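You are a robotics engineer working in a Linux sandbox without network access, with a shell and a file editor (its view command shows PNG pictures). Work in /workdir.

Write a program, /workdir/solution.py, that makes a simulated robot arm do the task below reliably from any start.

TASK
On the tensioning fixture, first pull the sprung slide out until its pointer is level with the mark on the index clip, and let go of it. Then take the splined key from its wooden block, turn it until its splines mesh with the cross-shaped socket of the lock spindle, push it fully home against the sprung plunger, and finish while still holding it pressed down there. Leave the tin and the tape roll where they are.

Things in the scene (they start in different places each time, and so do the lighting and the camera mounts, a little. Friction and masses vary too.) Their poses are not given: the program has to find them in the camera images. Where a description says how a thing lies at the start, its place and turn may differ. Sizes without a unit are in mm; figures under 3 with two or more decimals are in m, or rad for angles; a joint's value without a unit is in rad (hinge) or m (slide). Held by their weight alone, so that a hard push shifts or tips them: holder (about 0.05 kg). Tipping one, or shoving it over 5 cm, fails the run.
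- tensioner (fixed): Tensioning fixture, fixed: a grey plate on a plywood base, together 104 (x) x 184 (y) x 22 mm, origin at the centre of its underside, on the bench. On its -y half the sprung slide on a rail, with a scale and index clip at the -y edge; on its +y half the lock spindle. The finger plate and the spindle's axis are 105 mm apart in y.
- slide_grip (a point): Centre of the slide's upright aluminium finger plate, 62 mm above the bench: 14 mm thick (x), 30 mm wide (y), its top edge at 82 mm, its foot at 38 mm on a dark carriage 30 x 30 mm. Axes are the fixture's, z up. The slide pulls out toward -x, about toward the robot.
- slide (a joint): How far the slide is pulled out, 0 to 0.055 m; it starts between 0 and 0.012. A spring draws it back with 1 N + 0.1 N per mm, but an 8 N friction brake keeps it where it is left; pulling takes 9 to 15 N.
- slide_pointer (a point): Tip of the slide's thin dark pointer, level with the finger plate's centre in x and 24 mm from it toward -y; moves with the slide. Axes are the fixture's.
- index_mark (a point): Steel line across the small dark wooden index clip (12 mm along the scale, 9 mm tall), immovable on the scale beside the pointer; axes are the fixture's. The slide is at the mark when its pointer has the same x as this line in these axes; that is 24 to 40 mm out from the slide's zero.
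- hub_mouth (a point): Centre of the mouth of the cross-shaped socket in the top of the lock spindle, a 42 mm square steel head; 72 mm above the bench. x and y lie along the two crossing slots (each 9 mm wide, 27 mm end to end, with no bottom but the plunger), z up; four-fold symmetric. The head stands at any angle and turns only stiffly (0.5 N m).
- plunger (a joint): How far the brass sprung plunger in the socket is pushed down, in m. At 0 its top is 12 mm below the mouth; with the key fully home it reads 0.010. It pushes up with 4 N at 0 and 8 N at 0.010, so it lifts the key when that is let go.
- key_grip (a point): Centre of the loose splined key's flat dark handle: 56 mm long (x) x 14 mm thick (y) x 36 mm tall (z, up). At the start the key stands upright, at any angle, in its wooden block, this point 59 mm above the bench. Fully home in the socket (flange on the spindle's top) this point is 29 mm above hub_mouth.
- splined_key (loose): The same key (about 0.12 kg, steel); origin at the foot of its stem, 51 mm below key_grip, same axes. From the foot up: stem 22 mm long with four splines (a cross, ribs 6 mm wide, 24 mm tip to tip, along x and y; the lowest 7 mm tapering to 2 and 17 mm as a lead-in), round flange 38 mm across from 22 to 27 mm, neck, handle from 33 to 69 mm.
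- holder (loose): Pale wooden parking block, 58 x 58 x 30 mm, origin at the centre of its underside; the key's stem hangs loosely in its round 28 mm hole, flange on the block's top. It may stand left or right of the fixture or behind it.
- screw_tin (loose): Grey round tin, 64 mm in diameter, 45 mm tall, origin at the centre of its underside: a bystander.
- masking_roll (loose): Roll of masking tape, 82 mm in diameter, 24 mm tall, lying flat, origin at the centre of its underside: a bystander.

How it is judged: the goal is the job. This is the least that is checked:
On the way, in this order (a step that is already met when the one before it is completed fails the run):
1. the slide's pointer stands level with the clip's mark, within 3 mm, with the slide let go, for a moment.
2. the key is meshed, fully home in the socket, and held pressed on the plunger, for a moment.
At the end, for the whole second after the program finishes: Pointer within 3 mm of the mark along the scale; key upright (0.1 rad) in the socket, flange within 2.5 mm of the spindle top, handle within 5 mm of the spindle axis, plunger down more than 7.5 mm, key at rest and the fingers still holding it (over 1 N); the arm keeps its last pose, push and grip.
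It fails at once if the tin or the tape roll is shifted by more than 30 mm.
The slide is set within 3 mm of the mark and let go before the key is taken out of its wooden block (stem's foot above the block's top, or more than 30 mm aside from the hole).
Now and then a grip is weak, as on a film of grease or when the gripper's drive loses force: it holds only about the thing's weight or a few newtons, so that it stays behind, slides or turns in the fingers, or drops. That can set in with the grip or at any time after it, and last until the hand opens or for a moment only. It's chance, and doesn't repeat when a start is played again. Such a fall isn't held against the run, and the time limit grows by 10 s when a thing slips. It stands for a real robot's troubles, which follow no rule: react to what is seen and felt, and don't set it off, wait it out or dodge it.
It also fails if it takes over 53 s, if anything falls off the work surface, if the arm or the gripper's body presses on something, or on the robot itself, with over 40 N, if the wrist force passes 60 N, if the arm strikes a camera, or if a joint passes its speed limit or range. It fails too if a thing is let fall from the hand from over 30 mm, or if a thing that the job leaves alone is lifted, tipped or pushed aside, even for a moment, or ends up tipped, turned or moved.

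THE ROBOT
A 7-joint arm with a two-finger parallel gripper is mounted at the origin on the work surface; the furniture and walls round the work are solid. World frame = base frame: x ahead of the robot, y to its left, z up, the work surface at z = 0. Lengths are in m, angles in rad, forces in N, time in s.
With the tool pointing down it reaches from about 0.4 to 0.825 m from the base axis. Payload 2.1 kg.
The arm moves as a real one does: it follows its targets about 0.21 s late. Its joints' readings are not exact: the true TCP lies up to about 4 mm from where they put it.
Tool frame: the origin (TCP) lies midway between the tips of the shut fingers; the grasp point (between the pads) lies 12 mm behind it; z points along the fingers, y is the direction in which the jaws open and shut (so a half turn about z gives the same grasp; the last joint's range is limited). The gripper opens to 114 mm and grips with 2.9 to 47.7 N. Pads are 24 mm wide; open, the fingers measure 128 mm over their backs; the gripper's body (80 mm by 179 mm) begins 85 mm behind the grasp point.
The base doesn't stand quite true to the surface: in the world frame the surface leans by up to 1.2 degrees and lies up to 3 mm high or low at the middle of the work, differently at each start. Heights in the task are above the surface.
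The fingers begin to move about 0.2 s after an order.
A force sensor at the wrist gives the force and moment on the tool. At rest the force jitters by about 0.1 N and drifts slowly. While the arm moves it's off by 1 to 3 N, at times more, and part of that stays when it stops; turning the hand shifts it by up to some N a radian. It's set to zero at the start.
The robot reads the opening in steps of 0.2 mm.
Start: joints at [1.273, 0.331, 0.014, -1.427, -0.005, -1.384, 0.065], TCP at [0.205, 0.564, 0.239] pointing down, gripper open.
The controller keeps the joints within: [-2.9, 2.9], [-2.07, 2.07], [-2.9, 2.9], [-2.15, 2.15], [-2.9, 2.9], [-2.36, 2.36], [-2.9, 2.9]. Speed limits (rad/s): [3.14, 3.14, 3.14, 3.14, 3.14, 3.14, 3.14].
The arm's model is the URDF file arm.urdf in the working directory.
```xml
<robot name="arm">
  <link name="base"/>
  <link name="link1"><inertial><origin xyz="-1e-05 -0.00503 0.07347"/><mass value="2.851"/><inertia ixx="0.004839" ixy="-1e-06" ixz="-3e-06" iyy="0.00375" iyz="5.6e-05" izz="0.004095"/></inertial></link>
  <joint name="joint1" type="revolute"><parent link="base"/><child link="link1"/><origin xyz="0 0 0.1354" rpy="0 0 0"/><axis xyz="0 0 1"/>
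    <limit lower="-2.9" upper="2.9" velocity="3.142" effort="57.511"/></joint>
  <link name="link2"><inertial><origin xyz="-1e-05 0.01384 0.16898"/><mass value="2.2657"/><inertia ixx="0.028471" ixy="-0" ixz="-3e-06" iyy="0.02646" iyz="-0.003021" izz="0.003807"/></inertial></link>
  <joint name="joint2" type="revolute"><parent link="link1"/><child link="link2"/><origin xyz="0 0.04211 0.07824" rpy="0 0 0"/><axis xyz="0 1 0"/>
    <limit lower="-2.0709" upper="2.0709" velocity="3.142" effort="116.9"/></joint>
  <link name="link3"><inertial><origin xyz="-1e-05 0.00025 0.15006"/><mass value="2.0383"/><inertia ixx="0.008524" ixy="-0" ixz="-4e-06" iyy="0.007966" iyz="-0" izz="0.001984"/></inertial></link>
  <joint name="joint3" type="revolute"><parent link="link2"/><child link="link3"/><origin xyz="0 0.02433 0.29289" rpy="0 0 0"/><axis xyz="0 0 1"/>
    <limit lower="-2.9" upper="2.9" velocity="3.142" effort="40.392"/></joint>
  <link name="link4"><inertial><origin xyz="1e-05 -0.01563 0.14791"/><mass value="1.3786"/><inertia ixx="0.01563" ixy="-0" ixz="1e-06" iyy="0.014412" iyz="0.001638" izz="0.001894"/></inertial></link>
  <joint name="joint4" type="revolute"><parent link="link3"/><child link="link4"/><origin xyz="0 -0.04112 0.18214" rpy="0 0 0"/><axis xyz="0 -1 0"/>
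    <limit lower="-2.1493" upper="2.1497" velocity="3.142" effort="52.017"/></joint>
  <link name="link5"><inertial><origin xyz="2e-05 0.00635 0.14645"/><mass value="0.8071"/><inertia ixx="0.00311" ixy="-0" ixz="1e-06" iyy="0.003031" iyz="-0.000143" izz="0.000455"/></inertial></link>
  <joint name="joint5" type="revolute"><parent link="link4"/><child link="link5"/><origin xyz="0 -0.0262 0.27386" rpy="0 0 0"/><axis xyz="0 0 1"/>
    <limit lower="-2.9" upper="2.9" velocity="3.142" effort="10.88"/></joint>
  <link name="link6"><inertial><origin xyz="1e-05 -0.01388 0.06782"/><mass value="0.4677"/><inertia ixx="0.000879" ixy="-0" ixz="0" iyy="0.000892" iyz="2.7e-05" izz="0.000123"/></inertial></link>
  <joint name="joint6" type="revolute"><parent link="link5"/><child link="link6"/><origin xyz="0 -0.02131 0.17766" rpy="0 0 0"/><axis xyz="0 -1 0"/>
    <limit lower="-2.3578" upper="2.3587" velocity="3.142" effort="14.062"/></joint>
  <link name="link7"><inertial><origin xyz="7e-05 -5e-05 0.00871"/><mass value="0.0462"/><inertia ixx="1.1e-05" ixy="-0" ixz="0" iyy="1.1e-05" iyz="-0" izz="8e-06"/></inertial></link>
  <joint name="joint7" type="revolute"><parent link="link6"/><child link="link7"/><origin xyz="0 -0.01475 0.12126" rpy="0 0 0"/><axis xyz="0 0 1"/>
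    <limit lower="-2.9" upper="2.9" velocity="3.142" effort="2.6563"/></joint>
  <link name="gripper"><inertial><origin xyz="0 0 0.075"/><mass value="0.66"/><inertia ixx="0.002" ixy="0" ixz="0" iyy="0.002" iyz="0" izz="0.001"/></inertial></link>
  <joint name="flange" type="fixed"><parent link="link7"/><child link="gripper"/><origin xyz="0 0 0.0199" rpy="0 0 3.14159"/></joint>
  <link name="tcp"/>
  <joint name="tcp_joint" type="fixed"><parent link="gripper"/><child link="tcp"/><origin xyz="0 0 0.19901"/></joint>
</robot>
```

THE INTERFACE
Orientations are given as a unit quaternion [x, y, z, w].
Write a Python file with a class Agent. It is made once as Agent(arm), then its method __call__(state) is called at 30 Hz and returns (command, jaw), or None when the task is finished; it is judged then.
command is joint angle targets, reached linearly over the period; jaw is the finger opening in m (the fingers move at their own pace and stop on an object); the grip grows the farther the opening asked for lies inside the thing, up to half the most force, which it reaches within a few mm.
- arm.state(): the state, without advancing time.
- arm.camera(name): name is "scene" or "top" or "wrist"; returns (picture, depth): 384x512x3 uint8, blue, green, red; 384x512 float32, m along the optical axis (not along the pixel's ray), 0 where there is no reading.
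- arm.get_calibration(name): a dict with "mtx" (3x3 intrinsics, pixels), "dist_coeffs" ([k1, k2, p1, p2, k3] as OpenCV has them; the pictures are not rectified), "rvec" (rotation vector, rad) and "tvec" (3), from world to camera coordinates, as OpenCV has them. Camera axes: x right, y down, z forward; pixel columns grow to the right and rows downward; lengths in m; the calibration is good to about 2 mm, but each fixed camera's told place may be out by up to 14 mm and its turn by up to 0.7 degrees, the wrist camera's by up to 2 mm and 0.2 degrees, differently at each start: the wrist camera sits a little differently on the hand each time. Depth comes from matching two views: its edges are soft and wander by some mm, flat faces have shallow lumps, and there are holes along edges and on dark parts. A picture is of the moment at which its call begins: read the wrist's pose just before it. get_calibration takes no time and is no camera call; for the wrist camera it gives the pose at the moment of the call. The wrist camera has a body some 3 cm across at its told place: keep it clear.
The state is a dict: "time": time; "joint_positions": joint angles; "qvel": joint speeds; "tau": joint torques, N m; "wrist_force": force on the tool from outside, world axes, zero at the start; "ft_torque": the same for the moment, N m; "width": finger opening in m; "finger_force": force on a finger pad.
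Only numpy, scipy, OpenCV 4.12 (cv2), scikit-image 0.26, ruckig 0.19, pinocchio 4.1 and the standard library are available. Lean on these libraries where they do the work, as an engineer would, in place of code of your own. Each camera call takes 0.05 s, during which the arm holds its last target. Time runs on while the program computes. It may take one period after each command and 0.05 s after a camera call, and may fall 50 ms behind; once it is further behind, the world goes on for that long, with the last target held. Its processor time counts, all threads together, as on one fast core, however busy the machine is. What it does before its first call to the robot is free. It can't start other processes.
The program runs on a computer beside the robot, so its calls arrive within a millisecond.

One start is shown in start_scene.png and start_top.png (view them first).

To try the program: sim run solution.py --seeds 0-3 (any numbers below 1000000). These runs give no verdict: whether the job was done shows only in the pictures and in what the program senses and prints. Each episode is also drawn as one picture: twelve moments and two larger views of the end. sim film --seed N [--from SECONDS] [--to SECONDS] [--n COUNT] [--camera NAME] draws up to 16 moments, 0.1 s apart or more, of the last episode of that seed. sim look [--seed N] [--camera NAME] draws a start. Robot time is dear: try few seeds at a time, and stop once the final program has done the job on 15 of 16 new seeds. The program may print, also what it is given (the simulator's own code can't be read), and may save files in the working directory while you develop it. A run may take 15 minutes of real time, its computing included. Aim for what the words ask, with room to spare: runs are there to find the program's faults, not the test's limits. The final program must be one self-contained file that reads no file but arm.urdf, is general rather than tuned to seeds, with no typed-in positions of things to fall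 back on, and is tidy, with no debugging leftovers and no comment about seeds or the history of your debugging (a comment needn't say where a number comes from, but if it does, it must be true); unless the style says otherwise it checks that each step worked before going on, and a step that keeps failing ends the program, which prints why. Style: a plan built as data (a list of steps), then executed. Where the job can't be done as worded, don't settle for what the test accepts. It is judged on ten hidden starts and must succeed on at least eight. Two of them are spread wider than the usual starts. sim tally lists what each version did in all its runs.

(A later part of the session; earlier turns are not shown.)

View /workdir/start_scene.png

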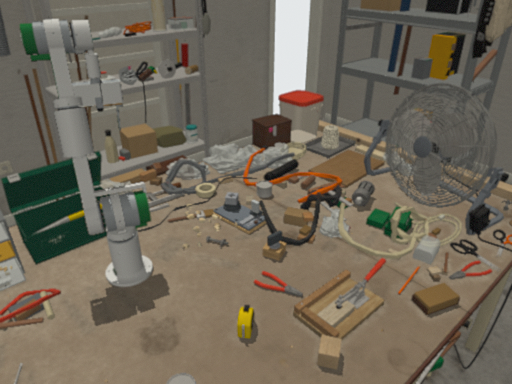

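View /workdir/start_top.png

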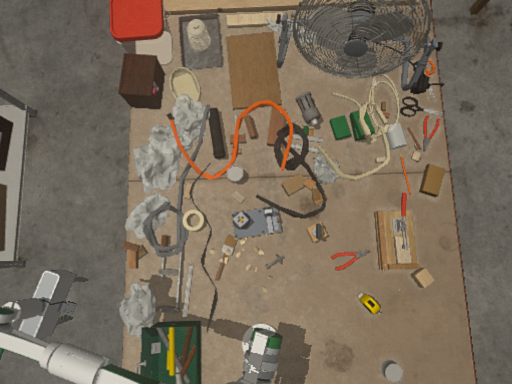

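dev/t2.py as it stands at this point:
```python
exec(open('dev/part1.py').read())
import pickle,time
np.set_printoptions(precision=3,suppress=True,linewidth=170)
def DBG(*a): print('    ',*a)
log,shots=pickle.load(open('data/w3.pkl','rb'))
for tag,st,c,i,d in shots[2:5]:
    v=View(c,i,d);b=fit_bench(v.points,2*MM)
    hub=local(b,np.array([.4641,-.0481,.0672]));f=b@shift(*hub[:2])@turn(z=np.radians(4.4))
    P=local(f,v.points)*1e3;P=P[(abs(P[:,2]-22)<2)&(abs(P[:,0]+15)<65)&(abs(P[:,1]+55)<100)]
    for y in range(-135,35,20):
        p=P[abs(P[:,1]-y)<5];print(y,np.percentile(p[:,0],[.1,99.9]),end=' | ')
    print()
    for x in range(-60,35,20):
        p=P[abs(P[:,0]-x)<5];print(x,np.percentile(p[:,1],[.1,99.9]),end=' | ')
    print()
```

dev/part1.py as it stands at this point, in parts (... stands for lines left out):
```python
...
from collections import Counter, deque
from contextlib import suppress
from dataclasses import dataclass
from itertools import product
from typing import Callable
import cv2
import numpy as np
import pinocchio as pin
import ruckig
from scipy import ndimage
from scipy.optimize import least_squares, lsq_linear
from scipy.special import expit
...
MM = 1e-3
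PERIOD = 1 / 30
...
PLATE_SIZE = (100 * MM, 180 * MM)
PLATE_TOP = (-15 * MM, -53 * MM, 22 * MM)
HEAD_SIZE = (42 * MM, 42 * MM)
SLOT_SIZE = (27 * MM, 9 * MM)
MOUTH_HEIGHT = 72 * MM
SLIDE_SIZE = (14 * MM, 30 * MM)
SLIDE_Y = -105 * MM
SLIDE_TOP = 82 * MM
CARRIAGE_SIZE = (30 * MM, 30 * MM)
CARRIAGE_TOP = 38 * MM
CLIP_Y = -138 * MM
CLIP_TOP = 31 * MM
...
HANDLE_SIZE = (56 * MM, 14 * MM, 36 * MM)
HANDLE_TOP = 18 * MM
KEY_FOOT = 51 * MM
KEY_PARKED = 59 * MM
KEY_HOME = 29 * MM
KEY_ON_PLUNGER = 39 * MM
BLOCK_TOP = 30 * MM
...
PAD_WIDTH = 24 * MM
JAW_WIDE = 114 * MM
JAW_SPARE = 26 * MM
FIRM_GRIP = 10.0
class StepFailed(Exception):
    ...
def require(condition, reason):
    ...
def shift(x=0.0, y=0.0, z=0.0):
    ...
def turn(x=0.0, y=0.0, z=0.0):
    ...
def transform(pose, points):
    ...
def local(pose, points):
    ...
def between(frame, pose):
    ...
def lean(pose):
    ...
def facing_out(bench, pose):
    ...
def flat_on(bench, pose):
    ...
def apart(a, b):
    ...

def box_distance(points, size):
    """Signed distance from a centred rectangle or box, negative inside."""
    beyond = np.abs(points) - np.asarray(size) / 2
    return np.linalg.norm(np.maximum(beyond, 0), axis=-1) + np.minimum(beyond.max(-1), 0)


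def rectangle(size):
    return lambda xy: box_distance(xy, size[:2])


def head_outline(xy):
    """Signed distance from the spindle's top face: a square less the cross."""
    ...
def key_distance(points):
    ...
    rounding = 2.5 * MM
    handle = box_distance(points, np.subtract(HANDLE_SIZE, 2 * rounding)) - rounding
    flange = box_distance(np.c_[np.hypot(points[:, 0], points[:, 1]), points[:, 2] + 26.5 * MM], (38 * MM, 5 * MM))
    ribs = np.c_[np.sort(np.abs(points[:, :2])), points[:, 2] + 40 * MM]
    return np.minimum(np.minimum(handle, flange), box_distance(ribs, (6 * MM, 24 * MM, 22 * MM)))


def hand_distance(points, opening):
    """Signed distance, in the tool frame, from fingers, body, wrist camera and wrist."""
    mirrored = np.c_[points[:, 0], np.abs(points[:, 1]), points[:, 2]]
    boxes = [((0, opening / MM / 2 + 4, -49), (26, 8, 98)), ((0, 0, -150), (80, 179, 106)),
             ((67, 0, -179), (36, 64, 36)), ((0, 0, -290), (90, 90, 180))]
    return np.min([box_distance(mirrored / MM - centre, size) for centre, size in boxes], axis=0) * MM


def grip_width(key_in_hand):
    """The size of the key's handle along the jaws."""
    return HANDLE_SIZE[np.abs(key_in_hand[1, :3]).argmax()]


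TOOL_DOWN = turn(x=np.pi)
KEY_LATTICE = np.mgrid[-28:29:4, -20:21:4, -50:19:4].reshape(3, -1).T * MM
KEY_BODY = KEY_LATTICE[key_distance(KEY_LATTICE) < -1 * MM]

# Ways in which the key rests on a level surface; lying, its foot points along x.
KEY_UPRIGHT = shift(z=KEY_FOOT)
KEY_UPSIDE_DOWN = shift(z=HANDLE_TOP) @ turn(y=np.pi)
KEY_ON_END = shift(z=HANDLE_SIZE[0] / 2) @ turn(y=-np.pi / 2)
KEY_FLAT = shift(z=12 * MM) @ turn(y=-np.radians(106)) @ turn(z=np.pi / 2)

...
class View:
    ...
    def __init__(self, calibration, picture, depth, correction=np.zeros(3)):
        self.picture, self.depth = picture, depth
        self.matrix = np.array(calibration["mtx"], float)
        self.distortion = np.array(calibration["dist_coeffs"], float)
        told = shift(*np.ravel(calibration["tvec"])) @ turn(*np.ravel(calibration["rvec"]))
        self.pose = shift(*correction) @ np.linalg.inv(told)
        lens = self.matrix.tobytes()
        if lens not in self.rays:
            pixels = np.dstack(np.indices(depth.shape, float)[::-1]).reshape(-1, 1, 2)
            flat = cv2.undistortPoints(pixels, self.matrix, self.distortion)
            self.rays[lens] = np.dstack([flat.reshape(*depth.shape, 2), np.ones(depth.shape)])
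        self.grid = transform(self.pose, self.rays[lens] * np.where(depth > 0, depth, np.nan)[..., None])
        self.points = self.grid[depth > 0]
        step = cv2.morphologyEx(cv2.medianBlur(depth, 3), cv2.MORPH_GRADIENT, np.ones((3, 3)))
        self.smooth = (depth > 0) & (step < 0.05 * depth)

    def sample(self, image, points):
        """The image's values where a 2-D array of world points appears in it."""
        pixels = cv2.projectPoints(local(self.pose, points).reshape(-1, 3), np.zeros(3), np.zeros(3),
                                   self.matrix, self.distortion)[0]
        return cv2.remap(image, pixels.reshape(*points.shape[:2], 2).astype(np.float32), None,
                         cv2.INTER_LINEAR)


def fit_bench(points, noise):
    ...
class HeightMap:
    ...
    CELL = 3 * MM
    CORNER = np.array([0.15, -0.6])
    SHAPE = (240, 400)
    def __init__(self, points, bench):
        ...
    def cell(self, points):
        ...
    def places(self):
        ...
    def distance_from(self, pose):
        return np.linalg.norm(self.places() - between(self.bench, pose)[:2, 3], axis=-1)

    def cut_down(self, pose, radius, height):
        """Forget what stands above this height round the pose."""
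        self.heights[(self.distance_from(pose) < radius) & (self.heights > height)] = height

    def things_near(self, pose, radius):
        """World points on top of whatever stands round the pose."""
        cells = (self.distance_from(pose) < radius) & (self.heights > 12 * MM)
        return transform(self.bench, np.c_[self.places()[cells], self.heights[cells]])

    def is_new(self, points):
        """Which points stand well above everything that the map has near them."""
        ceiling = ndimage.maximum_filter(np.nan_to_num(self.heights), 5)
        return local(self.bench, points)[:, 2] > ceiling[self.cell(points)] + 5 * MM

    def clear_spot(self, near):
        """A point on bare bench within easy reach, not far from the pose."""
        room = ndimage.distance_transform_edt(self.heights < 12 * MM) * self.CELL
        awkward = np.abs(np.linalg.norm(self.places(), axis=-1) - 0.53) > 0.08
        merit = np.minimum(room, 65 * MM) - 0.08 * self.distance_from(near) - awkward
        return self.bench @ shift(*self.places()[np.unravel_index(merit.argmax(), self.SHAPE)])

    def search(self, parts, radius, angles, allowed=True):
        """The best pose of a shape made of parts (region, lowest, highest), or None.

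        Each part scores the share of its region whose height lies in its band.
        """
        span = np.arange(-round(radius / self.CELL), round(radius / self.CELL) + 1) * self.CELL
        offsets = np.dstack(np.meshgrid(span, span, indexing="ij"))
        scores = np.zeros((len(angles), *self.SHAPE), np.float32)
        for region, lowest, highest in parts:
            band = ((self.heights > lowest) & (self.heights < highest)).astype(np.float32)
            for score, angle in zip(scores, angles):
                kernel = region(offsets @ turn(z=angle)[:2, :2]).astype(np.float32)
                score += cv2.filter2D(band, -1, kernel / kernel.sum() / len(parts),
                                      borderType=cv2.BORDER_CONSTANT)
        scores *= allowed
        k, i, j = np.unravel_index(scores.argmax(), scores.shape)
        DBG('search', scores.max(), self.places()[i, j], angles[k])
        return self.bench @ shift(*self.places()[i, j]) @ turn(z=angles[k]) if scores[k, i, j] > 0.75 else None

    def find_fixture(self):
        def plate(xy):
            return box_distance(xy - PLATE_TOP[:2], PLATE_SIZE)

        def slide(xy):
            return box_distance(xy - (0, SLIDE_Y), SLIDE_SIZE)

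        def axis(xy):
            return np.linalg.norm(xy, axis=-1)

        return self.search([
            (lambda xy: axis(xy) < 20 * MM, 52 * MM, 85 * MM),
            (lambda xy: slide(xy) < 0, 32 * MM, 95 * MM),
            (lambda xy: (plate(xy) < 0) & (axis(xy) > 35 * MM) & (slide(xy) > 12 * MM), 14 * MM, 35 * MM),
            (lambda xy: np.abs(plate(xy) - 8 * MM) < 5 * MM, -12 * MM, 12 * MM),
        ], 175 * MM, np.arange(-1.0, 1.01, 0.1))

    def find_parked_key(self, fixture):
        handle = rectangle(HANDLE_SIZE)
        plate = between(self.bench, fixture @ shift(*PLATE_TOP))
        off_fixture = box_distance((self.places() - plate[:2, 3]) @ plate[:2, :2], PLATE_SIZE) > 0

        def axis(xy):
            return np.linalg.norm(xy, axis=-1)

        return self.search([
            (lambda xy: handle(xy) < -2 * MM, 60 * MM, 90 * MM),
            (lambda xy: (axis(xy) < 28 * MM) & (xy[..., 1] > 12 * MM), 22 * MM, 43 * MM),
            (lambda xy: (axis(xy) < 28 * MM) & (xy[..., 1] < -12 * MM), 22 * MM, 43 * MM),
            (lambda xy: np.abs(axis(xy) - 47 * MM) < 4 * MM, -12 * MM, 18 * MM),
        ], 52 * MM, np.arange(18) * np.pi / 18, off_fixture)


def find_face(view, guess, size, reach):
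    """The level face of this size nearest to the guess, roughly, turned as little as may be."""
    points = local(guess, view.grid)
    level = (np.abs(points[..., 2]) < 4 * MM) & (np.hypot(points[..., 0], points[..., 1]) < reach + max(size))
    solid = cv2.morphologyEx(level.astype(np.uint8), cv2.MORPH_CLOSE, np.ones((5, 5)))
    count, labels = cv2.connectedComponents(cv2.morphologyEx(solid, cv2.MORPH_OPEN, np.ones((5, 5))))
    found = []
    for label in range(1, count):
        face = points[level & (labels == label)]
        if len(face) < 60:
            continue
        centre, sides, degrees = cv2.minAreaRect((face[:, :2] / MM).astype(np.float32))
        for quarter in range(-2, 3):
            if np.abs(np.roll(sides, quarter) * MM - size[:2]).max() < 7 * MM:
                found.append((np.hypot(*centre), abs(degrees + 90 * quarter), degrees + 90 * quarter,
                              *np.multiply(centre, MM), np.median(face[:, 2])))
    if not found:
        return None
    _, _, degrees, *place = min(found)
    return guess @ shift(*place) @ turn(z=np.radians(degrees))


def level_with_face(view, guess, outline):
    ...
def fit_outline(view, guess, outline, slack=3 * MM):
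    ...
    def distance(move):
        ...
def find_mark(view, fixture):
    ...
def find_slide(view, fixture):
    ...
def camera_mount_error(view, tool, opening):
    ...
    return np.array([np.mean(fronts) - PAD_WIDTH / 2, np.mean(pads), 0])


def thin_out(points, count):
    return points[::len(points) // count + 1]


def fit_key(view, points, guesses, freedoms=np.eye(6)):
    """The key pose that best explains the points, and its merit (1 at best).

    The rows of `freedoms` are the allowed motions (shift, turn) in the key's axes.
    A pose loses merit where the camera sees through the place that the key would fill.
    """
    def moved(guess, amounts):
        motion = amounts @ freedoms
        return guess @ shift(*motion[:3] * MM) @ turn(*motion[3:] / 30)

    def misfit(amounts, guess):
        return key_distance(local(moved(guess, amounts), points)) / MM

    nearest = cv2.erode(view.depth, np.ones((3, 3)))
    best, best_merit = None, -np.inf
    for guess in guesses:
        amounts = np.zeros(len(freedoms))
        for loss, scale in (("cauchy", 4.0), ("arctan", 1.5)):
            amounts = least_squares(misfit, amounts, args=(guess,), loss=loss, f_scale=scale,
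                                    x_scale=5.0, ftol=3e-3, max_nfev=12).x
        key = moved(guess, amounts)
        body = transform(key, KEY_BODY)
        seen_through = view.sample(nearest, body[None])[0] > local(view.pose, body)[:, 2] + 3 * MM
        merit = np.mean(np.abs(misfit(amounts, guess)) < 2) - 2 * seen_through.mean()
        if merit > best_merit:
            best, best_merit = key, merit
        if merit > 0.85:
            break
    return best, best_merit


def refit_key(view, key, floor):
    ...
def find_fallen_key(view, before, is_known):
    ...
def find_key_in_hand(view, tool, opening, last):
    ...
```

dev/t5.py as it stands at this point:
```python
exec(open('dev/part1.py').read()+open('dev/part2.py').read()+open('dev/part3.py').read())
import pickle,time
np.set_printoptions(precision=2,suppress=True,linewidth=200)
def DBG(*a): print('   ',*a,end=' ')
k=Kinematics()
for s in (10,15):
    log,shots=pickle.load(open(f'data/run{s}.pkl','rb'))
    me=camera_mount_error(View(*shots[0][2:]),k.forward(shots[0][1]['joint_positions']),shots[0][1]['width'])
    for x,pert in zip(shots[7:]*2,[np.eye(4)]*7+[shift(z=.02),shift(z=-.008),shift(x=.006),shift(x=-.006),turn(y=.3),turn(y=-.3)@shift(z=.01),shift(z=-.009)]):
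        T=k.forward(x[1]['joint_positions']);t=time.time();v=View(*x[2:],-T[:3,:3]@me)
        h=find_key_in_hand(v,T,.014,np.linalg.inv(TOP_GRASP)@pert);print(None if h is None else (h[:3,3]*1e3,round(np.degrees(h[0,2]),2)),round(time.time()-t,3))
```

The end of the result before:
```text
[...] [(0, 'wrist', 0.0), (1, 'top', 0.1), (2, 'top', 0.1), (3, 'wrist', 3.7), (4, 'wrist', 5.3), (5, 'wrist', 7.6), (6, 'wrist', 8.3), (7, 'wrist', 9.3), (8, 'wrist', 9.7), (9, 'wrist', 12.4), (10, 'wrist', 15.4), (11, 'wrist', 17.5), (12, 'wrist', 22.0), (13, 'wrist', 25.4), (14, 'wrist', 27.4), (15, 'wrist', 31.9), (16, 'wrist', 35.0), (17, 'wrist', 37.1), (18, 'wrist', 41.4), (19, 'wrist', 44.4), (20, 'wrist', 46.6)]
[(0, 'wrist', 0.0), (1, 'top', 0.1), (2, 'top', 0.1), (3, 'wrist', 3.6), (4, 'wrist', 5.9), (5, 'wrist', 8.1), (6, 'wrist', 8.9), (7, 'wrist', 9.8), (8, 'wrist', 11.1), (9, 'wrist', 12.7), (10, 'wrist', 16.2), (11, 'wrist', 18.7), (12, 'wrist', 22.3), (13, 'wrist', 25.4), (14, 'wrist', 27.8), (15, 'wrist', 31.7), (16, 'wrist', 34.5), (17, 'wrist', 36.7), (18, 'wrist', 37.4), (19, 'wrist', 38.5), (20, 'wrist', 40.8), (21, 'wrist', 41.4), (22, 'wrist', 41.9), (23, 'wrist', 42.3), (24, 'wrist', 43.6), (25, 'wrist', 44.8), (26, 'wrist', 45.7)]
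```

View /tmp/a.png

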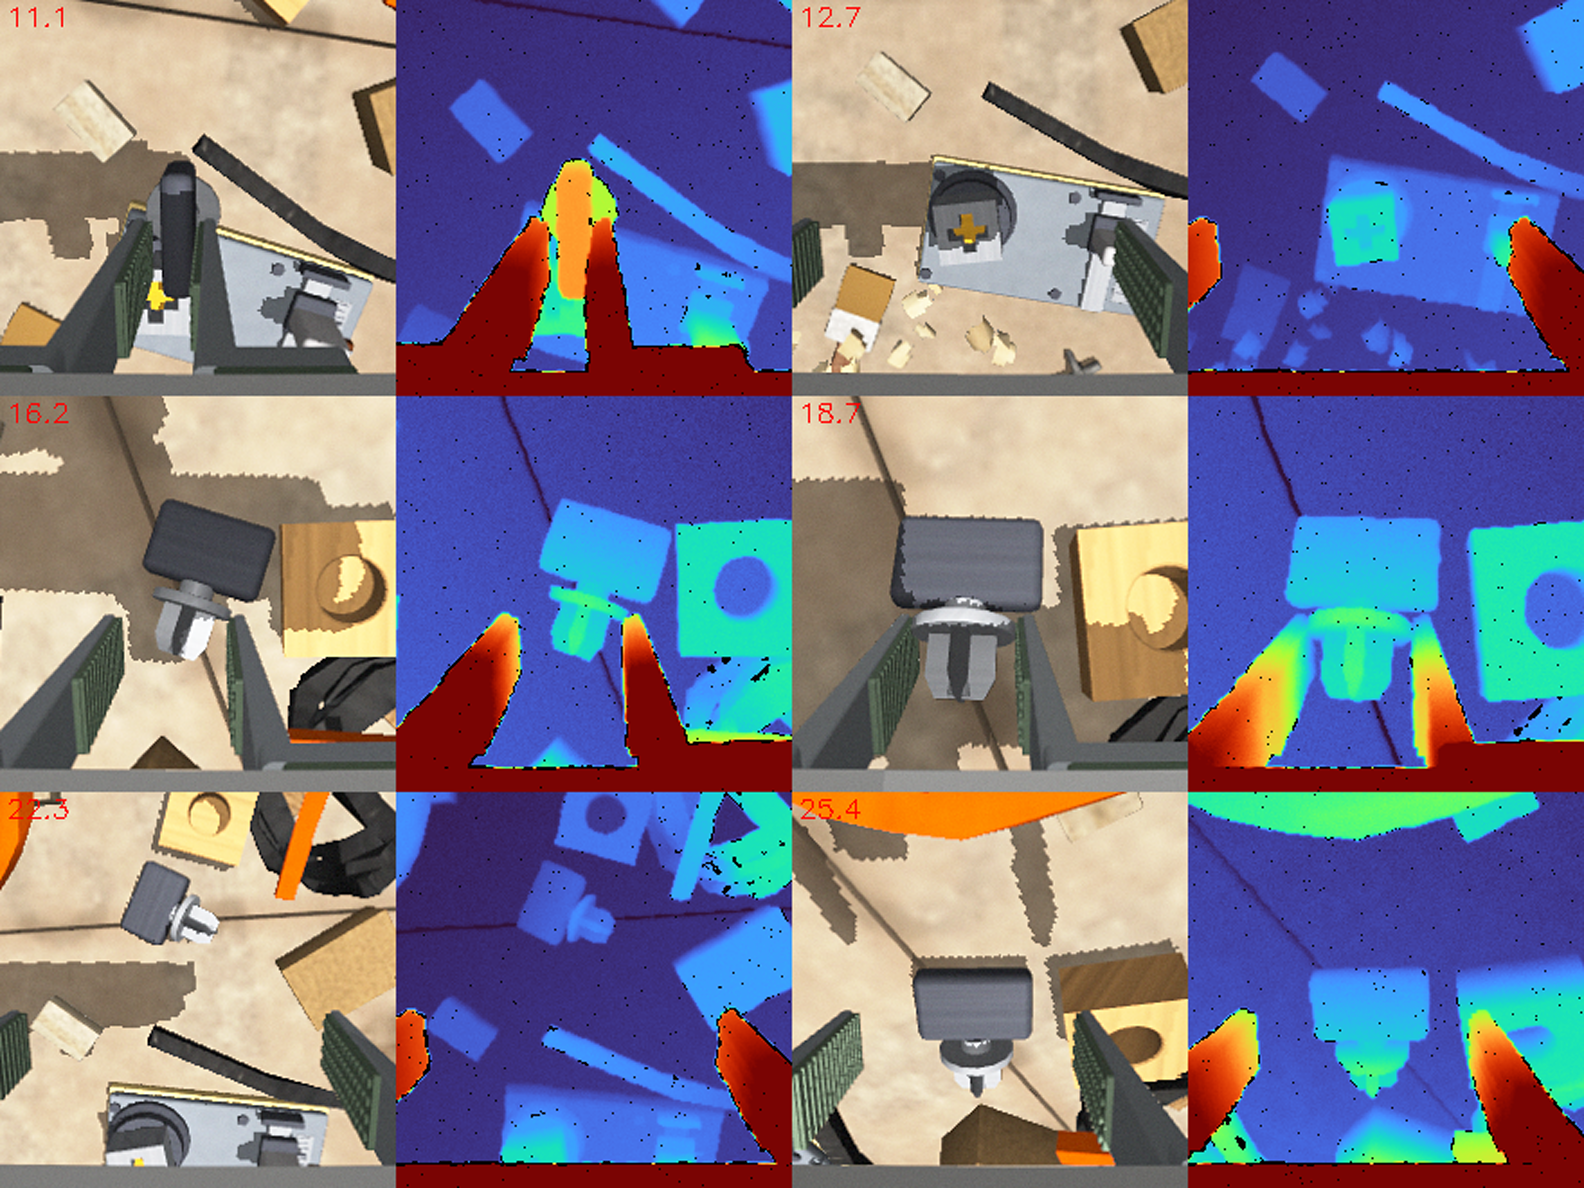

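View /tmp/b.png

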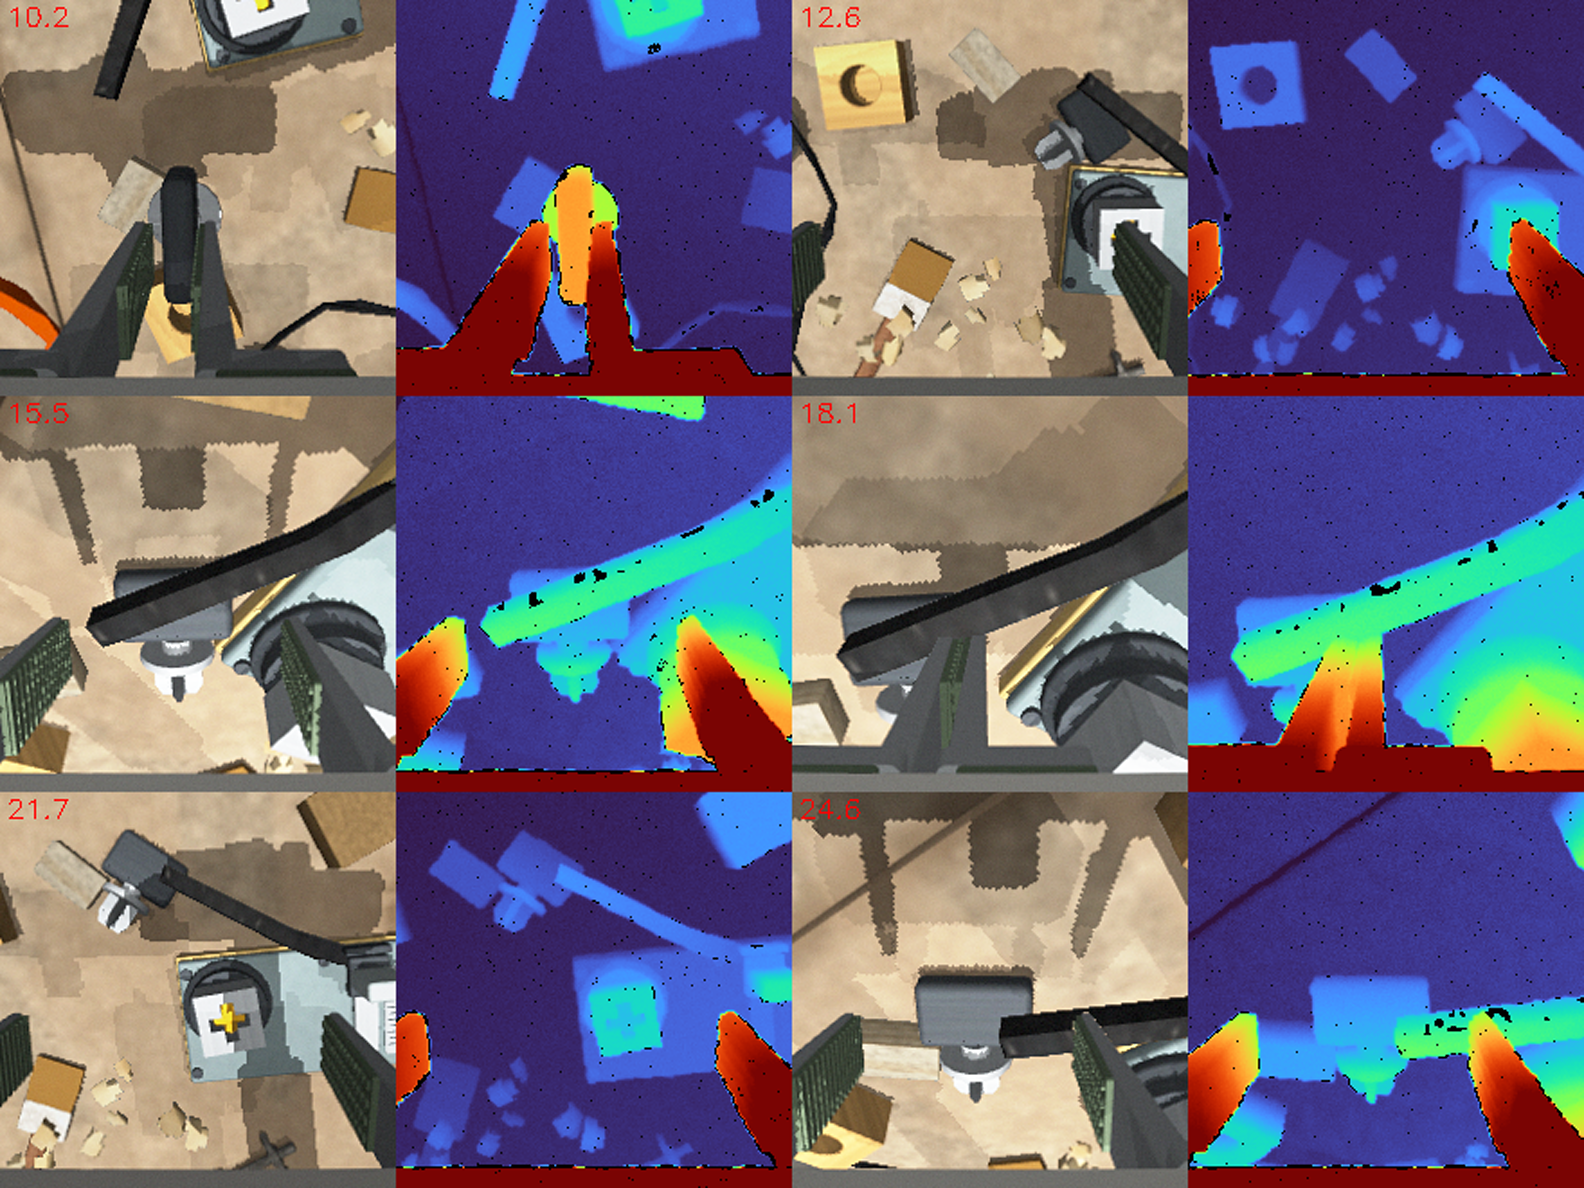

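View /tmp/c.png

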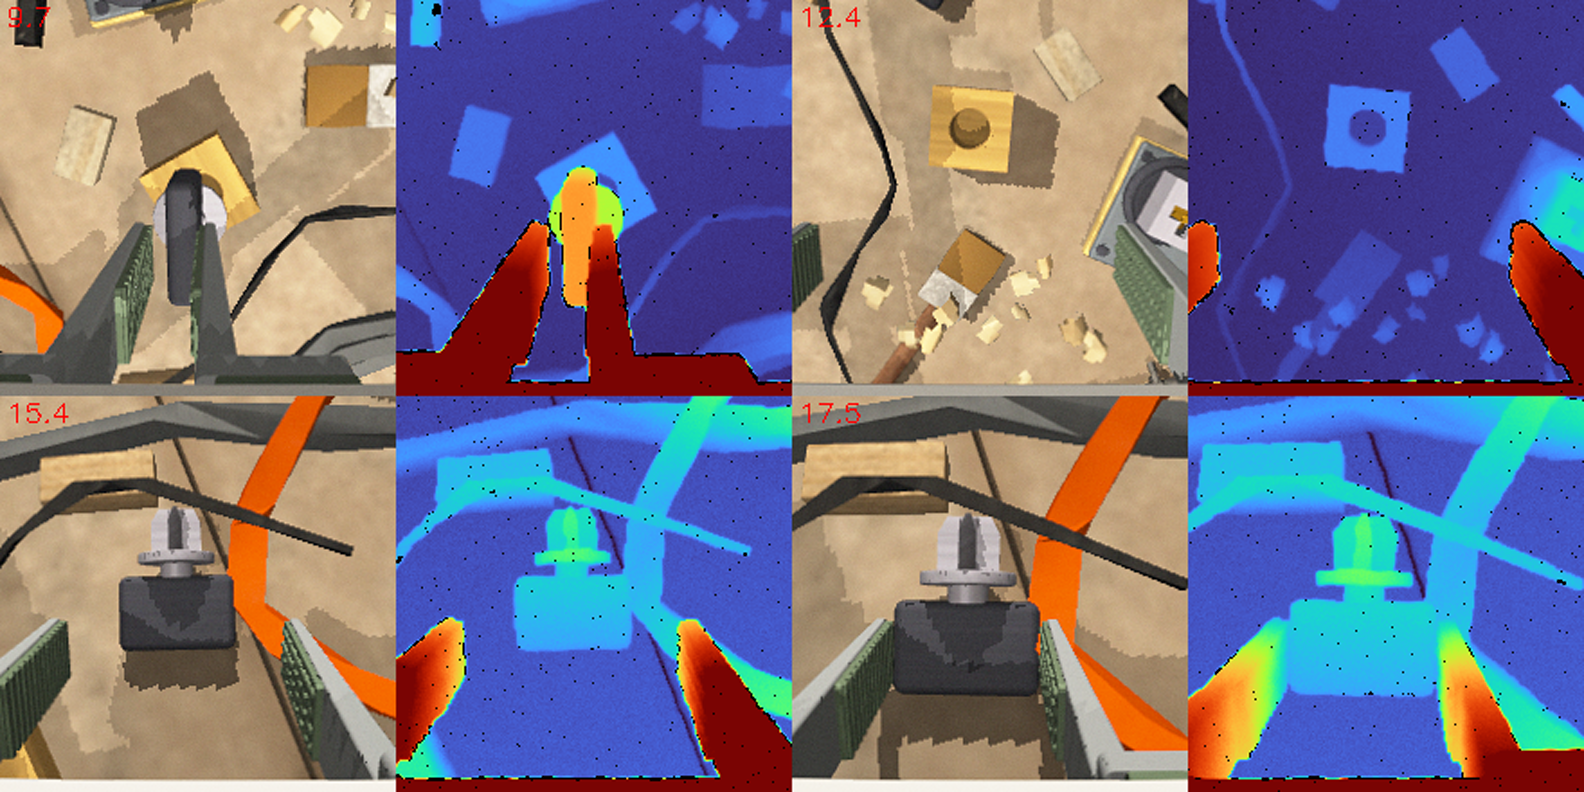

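```bash
cd /workdir; for s in 20 21 22 23; do cp data/run$s.pkl data/drop$s.pkl; done; python3 - <<'E'
s=open('dev/part1.py').read()
s=s[:s.index("def fit_key(")]
s=s.replace('''KEY_LATTICE = np.mgrid[-28:29:4, -20:21:4, -50:19:4].reshape(3, -1).T * MM
KEY_BODY = KEY_LATTICE[key_distance(KEY_LATTICE) < -1 * MM]
''','''KEY_SKIN, KEY_NORMALS = key_surface()
''')
s=s.replace('''def hand_distance(''','''def key_surface():
    """Points spread over the key's surface, and its normals there."""
    lattice = np.mgrid[-30:30:25j, -21:21:19j, -52:20:30j].reshape(3, -1).T * MM
    lattice = lattice[np.abs(key_distance(lattice)) < 1.2 * MM]
    normals = np.transpose([key_distance(lattice + step) - key_distance(lattice) for step in np.eye(3) * 1e-6])
    normals /= np.linalg.norm(normals, axis=1, keepdims=True)
    return lattice - key_distance(lattice)[:, None] * normals, normals


def hand_distance(''')
a=s.index("def grip_width");b=s.index("TOOL_DOWN = turn");s=s[:a]+s[b:]
a=s.index("    def things_near");b=s.index("    def is_new");s=s[:a]+s[b:]
s=s.replace('''        def axis(xy):
            return np.linalg.norm(xy, axis=-1)

''','').replace("axis(xy)","radial(xy)").replace('''def rectangle(size):''','''def radial(xy):
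    return np.linalg.norm(xy, axis=-1)


def rectangle(size):''')
s=s.replace('''

def find_face(''','''
    def find_flat_key(self, allowed):
        """The place of a key lying flat on the bench, its foot along x."""
        def handle(xy):
            return box_distance(xy, (HANDLE_SIZE[2], HANDLE_SIZE[0]))

        def stem(xy):
            return box_distance(xy - (33 * MM, 0), (26 * MM, 24 * MM))

        return self.search([
            (lambda xy: (handle(xy) < -2 * MM) & (xy[..., 0] < 0), 11 * MM, 21 * MM),
            (lambda xy: (handle(xy) < -2 * MM) & (xy[..., 0] > 0), 17 * MM, 27 * MM),
            (lambda xy: stem(xy) < -2 * MM, 21 * MM, 42 * MM),
            (lambda xy: np.abs(np.minimum(handle(xy), stem(xy)) - 7 * MM) < 3 * MM, -8 * MM, 9 * MM),
        ], 60 * MM, np.arange(30) * np.pi / 15, allowed, least=0.55)

    def find_round(self, diameter, height):
        """The place of a round thing whose rim is at this height."""
        return self.search([
            (lambda xy: np.abs(radial(xy) - diameter / 2 + 6 * MM) < 3 * MM, height - 9 * MM, height + 7 * MM),
            (lambda xy: np.abs(radial(xy) - diameter / 2 - 8 * MM) < 3 * MM, -12 * MM, height / 2),
        ], diameter / 2 + 12 * MM, [0.0], least=0.6)


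def find_face(''',1)
s=s.replace("allowed=True):","allowed=True, least=0.72):").replace("> 0.75 else None","> least else None")
s=s.replace("# Hand.","# Diameter and height of the tin and of the tape roll.\nBYSTANDERS = ((64 * MM, 45 * MM), (82 * MM, 24 * MM))\n\n# Hand.")
s+='''def fit_key(points, guess, freedoms=np.eye(6)):
    """Move the guess until the key's surface meets the points.

    The rows of `freedoms` are the allowed motions (shift, turn) in the key's axes.
    """
    def moved(amounts):
        motion = amounts @ freedoms
        return guess @ shift(*motion[:3] * MM) @ turn(*motion[3:] / 30)

    amounts = np.zeros(len(freedoms))
    for loss, scale in (("cauchy", 4.0), ("arctan", 1.5)):
        amounts = least_squares(lambda a: key_distance(local(moved(a), points)) / MM, amounts,
                                loss=loss, f_scale=scale, x_scale=5.0, ftol=3e-3, max_nfev=12).x
    return moved(amounts)


def key_likeness(view, key):
    """The share of the key's near side that the depth confirms, less twice the share it rules out."""
    facing = np.sum(KEY_NORMALS * (local(key, view.pose[:3, 3]) - KEY_SKIN), axis=1) > 0.06
    skin = transform(key, KEY_SKIN[facing])
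    depth = local(view.pose, skin)[:, 2]
    nearest, farthest = (view.sample(bound, skin[None])[0] for bound in view.depth_bounds)
    seen_through = nearest > depth + 2 * MM
    return np.mean(~seen_through & (farthest > depth - 2 * MM)) - 2 * np.mean(seen_through)


def refit_key(view, key, bench):
    """The key's pose improved with all the points that are close to it."""
    points = view.surfaces_above(bench)
    points = points[radial(points - key[:3, 3]) < 70 * MM]
    for reach in (7 * MM, 3 * MM):
        near = points[key_distance(local(key, points)) < reach]
        if len(near) > 50:
            key = fit_key(thin_out(near, 300), key)
    return key


def find_fallen_key(view, bench, before, is_known):
    """The key's pose among the things that the height map `before` lacks, or None."""
    points = view.surfaces_above(bench)
    points = points[(points[:, 2] < 0.15) & (radial(points[:, :2]) < 0.83)]
    fresh = points[before.is_new(points) & ~is_known(points)]
    now = HeightMap(view.points[view.points[:, 2] < 0.15], bench)
    changed = np.zeros(now.SHAPE, bool)
    changed[now.cell(fresh)] = True
    changed = ndimage.binary_opening(changed, np.ones((2, 2)))

    def candidates():
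        flat = now.find_flat_key(ndimage.binary_dilation(changed, iterations=7))
        if flat is not None:
            yield flat @ KEY_FLAT
        labels = ndimage.label(ndimage.binary_dilation(changed, iterations=3))[0][now.cell(fresh)]
        clusters = sorted((fresh[labels == label] for label in set(labels) - {0}), key=len, reverse=True)
        for cluster in (thin_out(cluster, 120) for cluster in clusters[:3] if len(cluster) > 150):
            fits = []
            for rest, eighths in ((KEY_FLAT, 8), (KEY_ON_END, 8), (KEY_UPRIGHT, 4), (KEY_UPSIDE_DOWN, 4)):
                for guess in (turn(z=eighth * np.pi / 4) @ rest for eighth in range(eighths)):
                    upper_side = transform(guess, KEY_SKIN[KEY_NORMALS @ guess[2, :3] > 0.5])
                    fits.append(fit_key(cluster, shift(*cluster.mean(0) - upper_side.mean(0)) @ guess))
            yield from sorted(fits, key=lambda fit: -key_likeness(view, fit))[:3]

    best, best_likeness = None, 0.6
    for candidate in candidates():
        key = refit_key(view, candidate, bench)
        sunk = transform(between(bench, key), KEY_SKIN)[:, 2].min() < -4 * MM
        explained = np.sum(np.abs(key_distance(local(key, fresh))) < 2 * MM)
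        likeness = key_likeness(view, key)
        DBG('candidate', likeness, sunk, explained, key[:3, 3] * 1e3, key[:3, 2], key[:3, 0])
        if not sunk and explained > 100 and likeness > best_likeness:
            best, best_likeness = key, likeness
            if likeness > 0.75:
                break
    return best


def find_key_in_hand(view, bench, tool, opening, last):
    """The key's pose in the tool frame, given that it can only slide and turn between the pads."""
    key = tool @ last
    points = view.surfaces_above(bench)
    points = points[np.abs(local(tool, points)[:, 1]) < opening / 2 - 2 * MM]
    across, jaws, along = last[:3, :3]
    freedoms = np.array([[*across, 0, 0, 0], [*along, 0, 0, 0], [0, 0, 0, *jaws]])
    best, best_likeness = None, 0.15
    for slid, reach in ((0, 5 * MM), (0, 20 * MM), (-14 * MM, 20 * MM), (9 * MM, 10 * MM)):
        guess = key @ shift(z=slid)
        near = points[key_distance(local(guess, points)) < reach]
        if len(near) > 100:
            fit = fit_key(thin_out(near, 400), guess, freedoms)
            likeness = key_likeness(view, fit)
            DBG('inhand', likeness, len(near))
            if likeness > best_likeness:
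                best, best_likeness = between(tool, fit), likeness
        if best_likeness > 0.35:
            break
    return best
'''
a=s.index("        step = cv2.morphologyEx");b=s.index("    def sample")
s=s[:a]+'''        filled = cv2.medianBlur(depth, 3)
        self.depth_bounds = cv2.erode(filled, np.ones((3, 3))), cv2.dilate(filled, np.ones((3, 3)))

    def surfaces_above(self, bench):
        """The points above the bench, without those smeared across depth edges."""
        nearest, farthest = self.depth_bounds
        points = self.grid[(self.depth > 0) & (farthest - nearest < 0.05 * self.depth)]
        return points[(points - bench[:3, 3]) @ bench[:3, 2] > 7 * MM]

'''+s[b:]
open('dev/part1.py','w').write(s)
E
cat > dev/t6.py <<'E'
exec(open('dev/part1.py').read()+open('dev/part2.py').read())
import pickle,time,sys
np.set_printoptions(precision=2,suppress=True,linewidth=200)
Q=[0]
def DBG(*a):
    if Q[0]:print('   ',*[round(float(x),2) if isinstance(x,(float,np.floating)) else x for x in a])
k=Kinematics();print(len(KEY_SKIN))
for s,idx,hand in ((20,(9,),()),(21,(9,12,15),(17,18,19,23,26)),(22,(9,15,16,19,20,12),(14,)),(23,(12,9),(11,))):
    Q[0]=0;log,shots=pickle.load(open(f'data/drop{s}.pkl','rb'));TT=[k.forward(x[1]['joint_positions']) for x in shots]
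    me=camera_mount_error(View(*shots[0][2:]),TT[0],shots[0][1]['width'])
    V=lambda j:View(*shots[j][2:],-TT[j][:3,:3]@me)
    P=np.concatenate([View(*shots[j][2:]).points for j in(1,2)]);P=P[(np.hypot(P[:,0],P[:,1])<.9)&(P[:,0]>.1)];H=HeightMap(P,fit_bench(P,.005));F=H.find_fixture();H.cut_down(H.find_parked_key(F),.036,.03)
    v=V(3);b=fit_bench(v.points,.002);g=flat_on(b,F);m=find_face(v,g@shift(z=.072),HEAD_SIZE,.045);H.bench=shift(*(flat_on(b,m)-g)[:3,3])@b
    Q[0]=1;[H.find_round(*x) for x in BYSTANDERS]
    for j in idx:
        t=time.time();key=find_fallen_key(V(j),b,H,lambda p:np.zeros(len(p),bool));print(s,j,None if key is None else key[:3,3]*1e3,round(time.time()-t,2))
    if hand:
        key=refit_key(V(hand[0]-1),key,b);print('refit',key_likeness(V(hand[0]-1),key));last=between(TT[hand[0]],key);print(last[:3])
    for j in hand:
        t=time.time();h=find_key_in_hand(V(j),b,TT[j],.056,last);print(j,None if h is None else h[:3,3]*1e3,round(time.time()-t,3))
    if s==20:
      for j,pert in zip([5,7,18,19,7,7,7,5,7,19,19,5],[np.eye(4)]*4+[shift(z=.02),shift(z=-.008),shift(x=.006),shift(x=-.006),turn(y=.3),turn(y=-.3)@shift(z=.01),shift(z=-.009),shift(z=.012)]):
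        t=time.time();h=find_key_in_hand(V(j),b,TT[j],.014,np.linalg.inv(shift(z=-.014)@TOOL_DOWN)@pert);print('top',j,None if h is None else (h[:3,3]*1e3,round(h[0,2],3)),round(time.time()-t,3))
E
OMP_NUM_THREADS=1 python3 dev/t6.py
```

```text
1905
    search 0.95 [ 0.61 -0.04] 0.0
    search 0.99 [0.48 0.17] 0.0
    search 0.6 [ 0.47 -0.09] 1.68
    candidate -0.02 False 0 [462.9  -86.87  13.86] [-0.13 -0.99 -0.09] [-0.99  0.13  0.02]
    candidate 0.38 False 482 [ 426.19 -192.     59.19] [-0.02  0.01  1.  ] [-0.95  0.31 -0.02]
    candidate 0.35 False 477 [ 425.76 -192.36   59.34] [-0.01  0.01  1.  ] [ 0.95 -0.32  0.02]
    candidate 0.3 False 472 [ 430.86 -194.1    59.36] [-0.    0.02  1.  ] [-0.95  0.32 -0.01]
20 9 None 0.8
    inhand 0.37 1515
top 5 (array([ -0.87,   0.  , -14.48]), np.float64(0.008)) 0.015
    inhand 0.37 1500
top 7 (array([ -1.04,   0.  , -14.5 ]), np.float64(0.012)) 0.015
    inhand 0.37 1488
top 18 (array([ -0.02,   0.  , -14.1 ]), np.float64(0.007)) 0.014
    inhand 0.38 1510
top 19 (array([ -0.13,   0.  , -14.27]), np.float64(0.01)) 0.015
    inhand 0.37 1482
top 7 (array([ -1.16,  -0.  , -14.55]), np.float64(0.012)) 0.02
    inhand 0.16 122
    inhand 0.37 1500
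top 7 (array([ -1.04,   0.  , -14.5 ]), np.float64(0.012)) 0.022
    inhand 0.37 1499
top 7 (array([ -1.04,   0.  , -14.5 ]), np.float64(0.012)) 0.016
    inhand 0.36 1404
top 5 (array([ -1.48,   0.  , -14.59]), np.float64(0.008)) 0.015
    inhand 0.37 1240
top 7 (array([ -0.99,  -0.  , -14.5 ]), np.float64(0.01)) 0.017
    inhand 0.38 1499
top 19 (array([ -0.04,   0.  , -14.21]), np.float64(0.01)) 0.017
    inhand 0.09 104
    inhand 0.38 1651
top 19 (array([ -0.1 ,  -0.  , -14.22]), np.float64(0.014)) 0.023
    inhand 0.37 1515
top 5 (array([ -0.87,   0.  , -14.48]), np.float64(0.008)) 0.018
    search 0.88 [0.46 0.27] 0.0
    search 1.0 [ 0.4  -0.26] 0.0
    search 0.93 [ 0.65 -0.02] 3.98
    candidate 0.69 False 691 [643.07 -19.31   9.79] [ 0.59  0.75 -0.29] [ 0.78 -0.62 -0.02]
    candidate -0.48 False 591 [ 643.28 -172.97   57.14] [ 0.54  0.84 -0.02] [ 0.52 -0.31  0.8 ]
    candidate -0.47 False 657 [ 648.37 -181.4    53.24] [ 0.76  0.65 -0.07] [ 0.13 -0.05  0.99]
    candidate -0.65 False 639 [ 648.28 -180.38   54.06] [ 0.8   0.59 -0.13] [ 0.2  -0.05  0.98]
    candidate -0.14 True 421 [620.89 -42.24   5.58] [-0.31 -0.93 -0.18] [ 0.06 -0.21  0.98]
    candidate -0.63 True 346 [637.87 -30.52   6.59] [ 0.73 -0.09 -0.68] [-0.05 -1.    0.09]
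    candidate -0.53 True 332 [627.49 -29.6   21.3 ] [ 0.41 -0.63  0.66] [0.63 0.71 0.29]
    candidate 0.28 False 251 [684.61 -52.16  20.81] [-0.94  0.33  0.  ] [ 0.33  0.94 -0.02]
    candidate 0.28 False 253 [684.46 -52.24  20.8 ] [-0.95  0.32  0.  ] [ 0.32  0.95 -0.02]
    candidate -0.11 True 180 [676.23 -86.79   7.91] [-0.96 -0.08 -0.27] [-0.24  0.76  0.61]
21 9 [643.07 -19.31   9.79] 1.51
    search 0.97 [ 0.64 -0.01] 4.19
    candidate 0.74 False 680 [635.56 -10.04   9.57] [ 0.46  0.84 -0.29] [ 0.87 -0.49 -0.01]
    candidate -0.84 False 624 [ 736.02 -228.59   55.66] [ 0.7   0.68 -0.2 ] [ 0.64 -0.73 -0.24]
    candidate -0.91 False 616 [ 733.26 -232.92   55.65] [ 0.85  0.48 -0.23] [ 0.46 -0.88 -0.15]
    candidate -1.13 False 560 [ 734.09 -241.77   53.47] [ 0.98 -0.14 -0.14] [-0.14 -0.99 -0.01]
    candidate -0.28 False 357 [793.42 207.88  28.87] [ 0.96 -0.26 -0.09] [ 0.04 -0.21  0.98]
    candidate -0.99 False 328 [767.16 210.61  50.25] [ 0.35 -0.14  0.92] [-0.92  0.15  0.37]
    candidate -0.84 False 317 [771.23 209.34  46.06] [ 0.47 -0.19  0.86] [ 0.86 -0.1  -0.5 ]
    candidate -0.68 False 462 [ 756.48 -151.57   64.91] [-0.79  0.61  0.03] [0.61 0.79 0.04]
    candidate -0.95 False 417 [ 753.71 -138.01   43.97] [-0.26  0.85 -0.46] [-0.28  0.38  0.88]
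    candidate -0.68 False 329 [ 751.05 -159.34   72.2 ] [-0.74  0.07  0.67] [0.11 0.99 0.01]
21 12 [635.56 -10.04   9.57] 1.57
    search 0.97 [ 0.61 -0.  ] 4.4
    candidate 0.73 False 1131 [615.56  -1.87  10.27] [ 0.34  0.9  -0.28] [ 0.93 -0.36 -0.02]
    candidate 0.73 False 1131 [615.56  -1.87  10.27] [ 0.34  0.9  -0.28] [ 0.93 -0.36 -0.02]
    candidate 0.73 False 1131 [615.56  -1.87  10.27] [ 0.34  0.9  -0.28] [ 0.93 -0.36 -0.02]
    candidate -0.06 True 560 [609.67 -15.3   -8.3 ] [-0.11 -0.25 -0.96] [ 0.92 -0.4  -0.01]
    candidate -0.01 False 622 [712.81 -49.52  20.91] [ 0.22  0.97 -0.11] [ 0.97 -0.22 -0.01]
    candidate -0.05 False 770 [729.34 -52.53  20.37] [ 0.91  0.39 -0.1 ] [ 0.4  -0.92  0.02]
    candidate -0.02 False 641 [708.24 -58.87  21.26] [-0.91  0.41 -0.04] [ 0.41  0.91 -0.01]
    candidate -0.78 False 661 [ 739.92 -243.56   53.  ] [ 0.98  0.15 -0.14] [ 0.14 -0.99 -0.03]
    candidate -0.86 False 509 [ 716.47 -253.43   43.36] [-0.77 -0.53 -0.34] [-0.47  0.11  0.88]
    candidate -1.02 False 594 [ 735.4  -244.25   54.88] [ 0.95  0.16 -0.26] [ 0.15 -0.99 -0.07]
21 15 [615.56  -1.87  10.27] 1.51
refit 0.6368352788586251
[[ 0.    0.5   0.87  0.  ]
 [ 1.    0.   -0.01 -0.  ]
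 [-0.    0.87 -0.5  -0.  ]]
    inhand 0.67 3917
17 [ 0.28 -0.35 -2.13] 0.021
    inhand 0.59 4061
18 [ 0.39 -0.35 -2.2 ] 0.02
    inhand 0.7 4077
19 [ 0.45 -0.35 -2.2 ] 0.018
    inhand 0.67 4152
23 [-0.01 -0.35 -2.34] 0.018
    inhand 0.66 4738
26 [ 0.   -0.35 -2.6 ] 0.02
    search 0.96 [0.47 0.24] 0.0
    search 1.0 [ 0.38 -0.27] 0.0
    search 0.8 [ 0.51 -0.02] 2.3
    candidate 0.2 False 871 [505.   -18.75   8.7 ] [ 0.5  -0.83 -0.25] [-0.85 -0.53  0.05]
    candidate 0.68 False 942 [510.22 -17.91   7.9 ] [ 0.62 -0.74 -0.26] [-0.77 -0.64  0.02]
    candidate -0.33 True 485 [485.12  -3.35   8.69] [-0.77  0.51 -0.38] [0.16 0.73 0.66]
    candidate -0.22 False 675 [500.88 -15.76  10.1 ] [ 0.13 -0.97 -0.22] [-0.98 -0.16  0.14]
    candidate -0.46 False 451 [ 647.8  -181.52   49.91] [ 0.79  0.61 -0.09] [ 0.15 -0.05  0.99]
    candidate -0.62 False 517 [ 651.12 -202.05   66.58] [0.96 0.02 0.27] [-0.05  0.99  0.13]
    candidate -0.49 False 522 [ 642.62 -203.63   65.01] [0.95 0.07 0.32] [-0.1   0.99  0.07]
    candidate -0.42 False 68 [501.34 349.6   38.75] [-0.39  0.88  0.25] [ 0.41 -0.08  0.91]
    candidate -0.32 False 77 [498.49 348.54  35.28] [-0.6   0.79 -0.09] [0.07 0.17 0.98]
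    candidate -1.48 False 109 [514.86 313.99  31.29] [-0.05 -0.76 -0.64] [-0.85 -0.31  0.44]
22 9 [510.22 -17.91   7.9 ] 1.54
    search 0.87 [0.54 0.02] 2.51
    candidate 0.88 False 1043 [542.1   14.92   7.07] [ 0.79 -0.55 -0.27] [-0.57 -0.82  0.01]
22 15 [542.1   14.92   7.07] 0.5
    search 0.85 [0.54 0.01] 2.51
    candidate 0.73 False 1101 [543.24  13.8    7.4 ] [ 0.8  -0.54 -0.27] [-0.56 -0.83  0.01]
    candidate 0.08 True 719 [537.33  27.63  10.56] [-0.2   0.97  0.14] [ 0.96  0.22 -0.18]
    candidate -0.11 False 746 [538.91  13.73   8.54] [ 0.09 -0.98 -0.19] [-0.97 -0.13  0.22]
    candidate 0.73 False 1101 [543.13  13.88   7.39] [ 0.8  -0.54 -0.27] [-0.56 -0.83  0.01]
    candidate -0.17 False 311 [685.29 308.61  44.93] [-0.66  0.7   0.26] [0.49 0.13 0.86]
    candidate -0.1 False 338 [685.6  309.16  45.21] [-0.24  0.61  0.76] [-0.8   0.32 -0.51]
    candidate -0.3 False 290 [693.72 298.98  33.74] [-0.43  0.05 -0.9 ] [-0.63  0.7   0.34]
    candidate -0.05 False 209 [ 681.97 -143.08   48.94] [-0.85 -0.49 -0.19] [ 0.12 -0.53  0.84]
    candidate -0.04 False 186 [ 684.25 -127.08   54.49] [ 0.29  0.84 -0.45] [ 0.96 -0.22  0.19]
    candidate -0.09 False 243 [ 684.71 -141.79   44.38] [-0.81 -0.42 -0.4 ] [-0.12 -0.55  0.83]
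22 16 [543.13  13.88   7.39] 1.54
    search 0.64 [0.63 0.22] 0.63
    candidate -0.71 False 80 [630.82 213.98   7.13] [-0.86 -0.49 -0.15] [-0.51  0.85  0.13]
    candidate -0.67 False 353 [752.81 240.74  27.69] [-0.68  0.71 -0.16] [0.68 0.7  0.23]
    candidate -0.71 False 314 [759.08 224.62  29.68] [ 0.19 -0.98 -0.05] [-0.93 -0.16 -0.34]
    candidate -0.77 False 310 [754.97 235.53  29.12] [-0.64  0.71 -0.28] [0.65 0.7  0.29]
22 19 None 0.84
    search 0.66 [0.55 0.27] 5.86
    candidate -0.53 False 17 [551.31 272.95   4.96] [-0.89  0.36 -0.29] [ 0.41  0.9  -0.12]
    candidate -0.81 False 366 [755.25 228.57  30.89] [ 0.05 -0.98 -0.21] [-0.93  0.03 -0.38]
    candidate -0.8 False 407 [752.14 244.15  29.73] [-0.66  0.74 -0.11] [0.69 0.66 0.29]
    candidate -0.86 False 385 [765.56 232.85  33.22] [ 0.97 -0.09  0.25] [-0.07 -0.99 -0.09]
22 20 None 0.87
    search 0.86 [0.54 0.02] 2.51
    candidate 0.79 False 1101 [542.42  14.53   6.84] [ 0.78 -0.56 -0.27] [-0.58 -0.81  0.02]
22 12 [542.42  14.53   6.84] 0.5
refit 0.6278481012658228
[[-0.01  0.25  0.97 -0.  ]
 [ 1.   -0.    0.01  0.  ]
 [ 0.01  0.97 -0.25 -0.  ]]
    inhand 0.65 4257
14 [-0.74  0.85 -1.79] 0.018
    search 0.96 [0.66 0.02] 0.0
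    search 0.98 [ 0.44 -0.31] 0.0
    search 0.92 [0.59 0.18] 1.26
    candidate 0.85 False 1434 [589.09 178.97  12.48] [-0.28 -0.93 -0.25] [-0.96  0.29 -0.02]
23 12 [589.09 178.97  12.48] 0.5
    search 0.92 [0.59 0.18] 1.26
    candidate 0.81 False 1678 [587.16 179.18  11.86] [-0.31 -0.92 -0.25] [-0.95  0.32 -0.01]
23 9 [587.16 179.18  11.86] 0.5
refit 0.7685774946921444
[[-0.   -0.26 -0.97 -0.  ]
 [-1.    0.01 -0.    0.  ]
 [ 0.01  0.97 -0.26 -0.  ]]
    inhand 0.77 5295
11 [ 1.62  0.23 -1.52] 0.022
```

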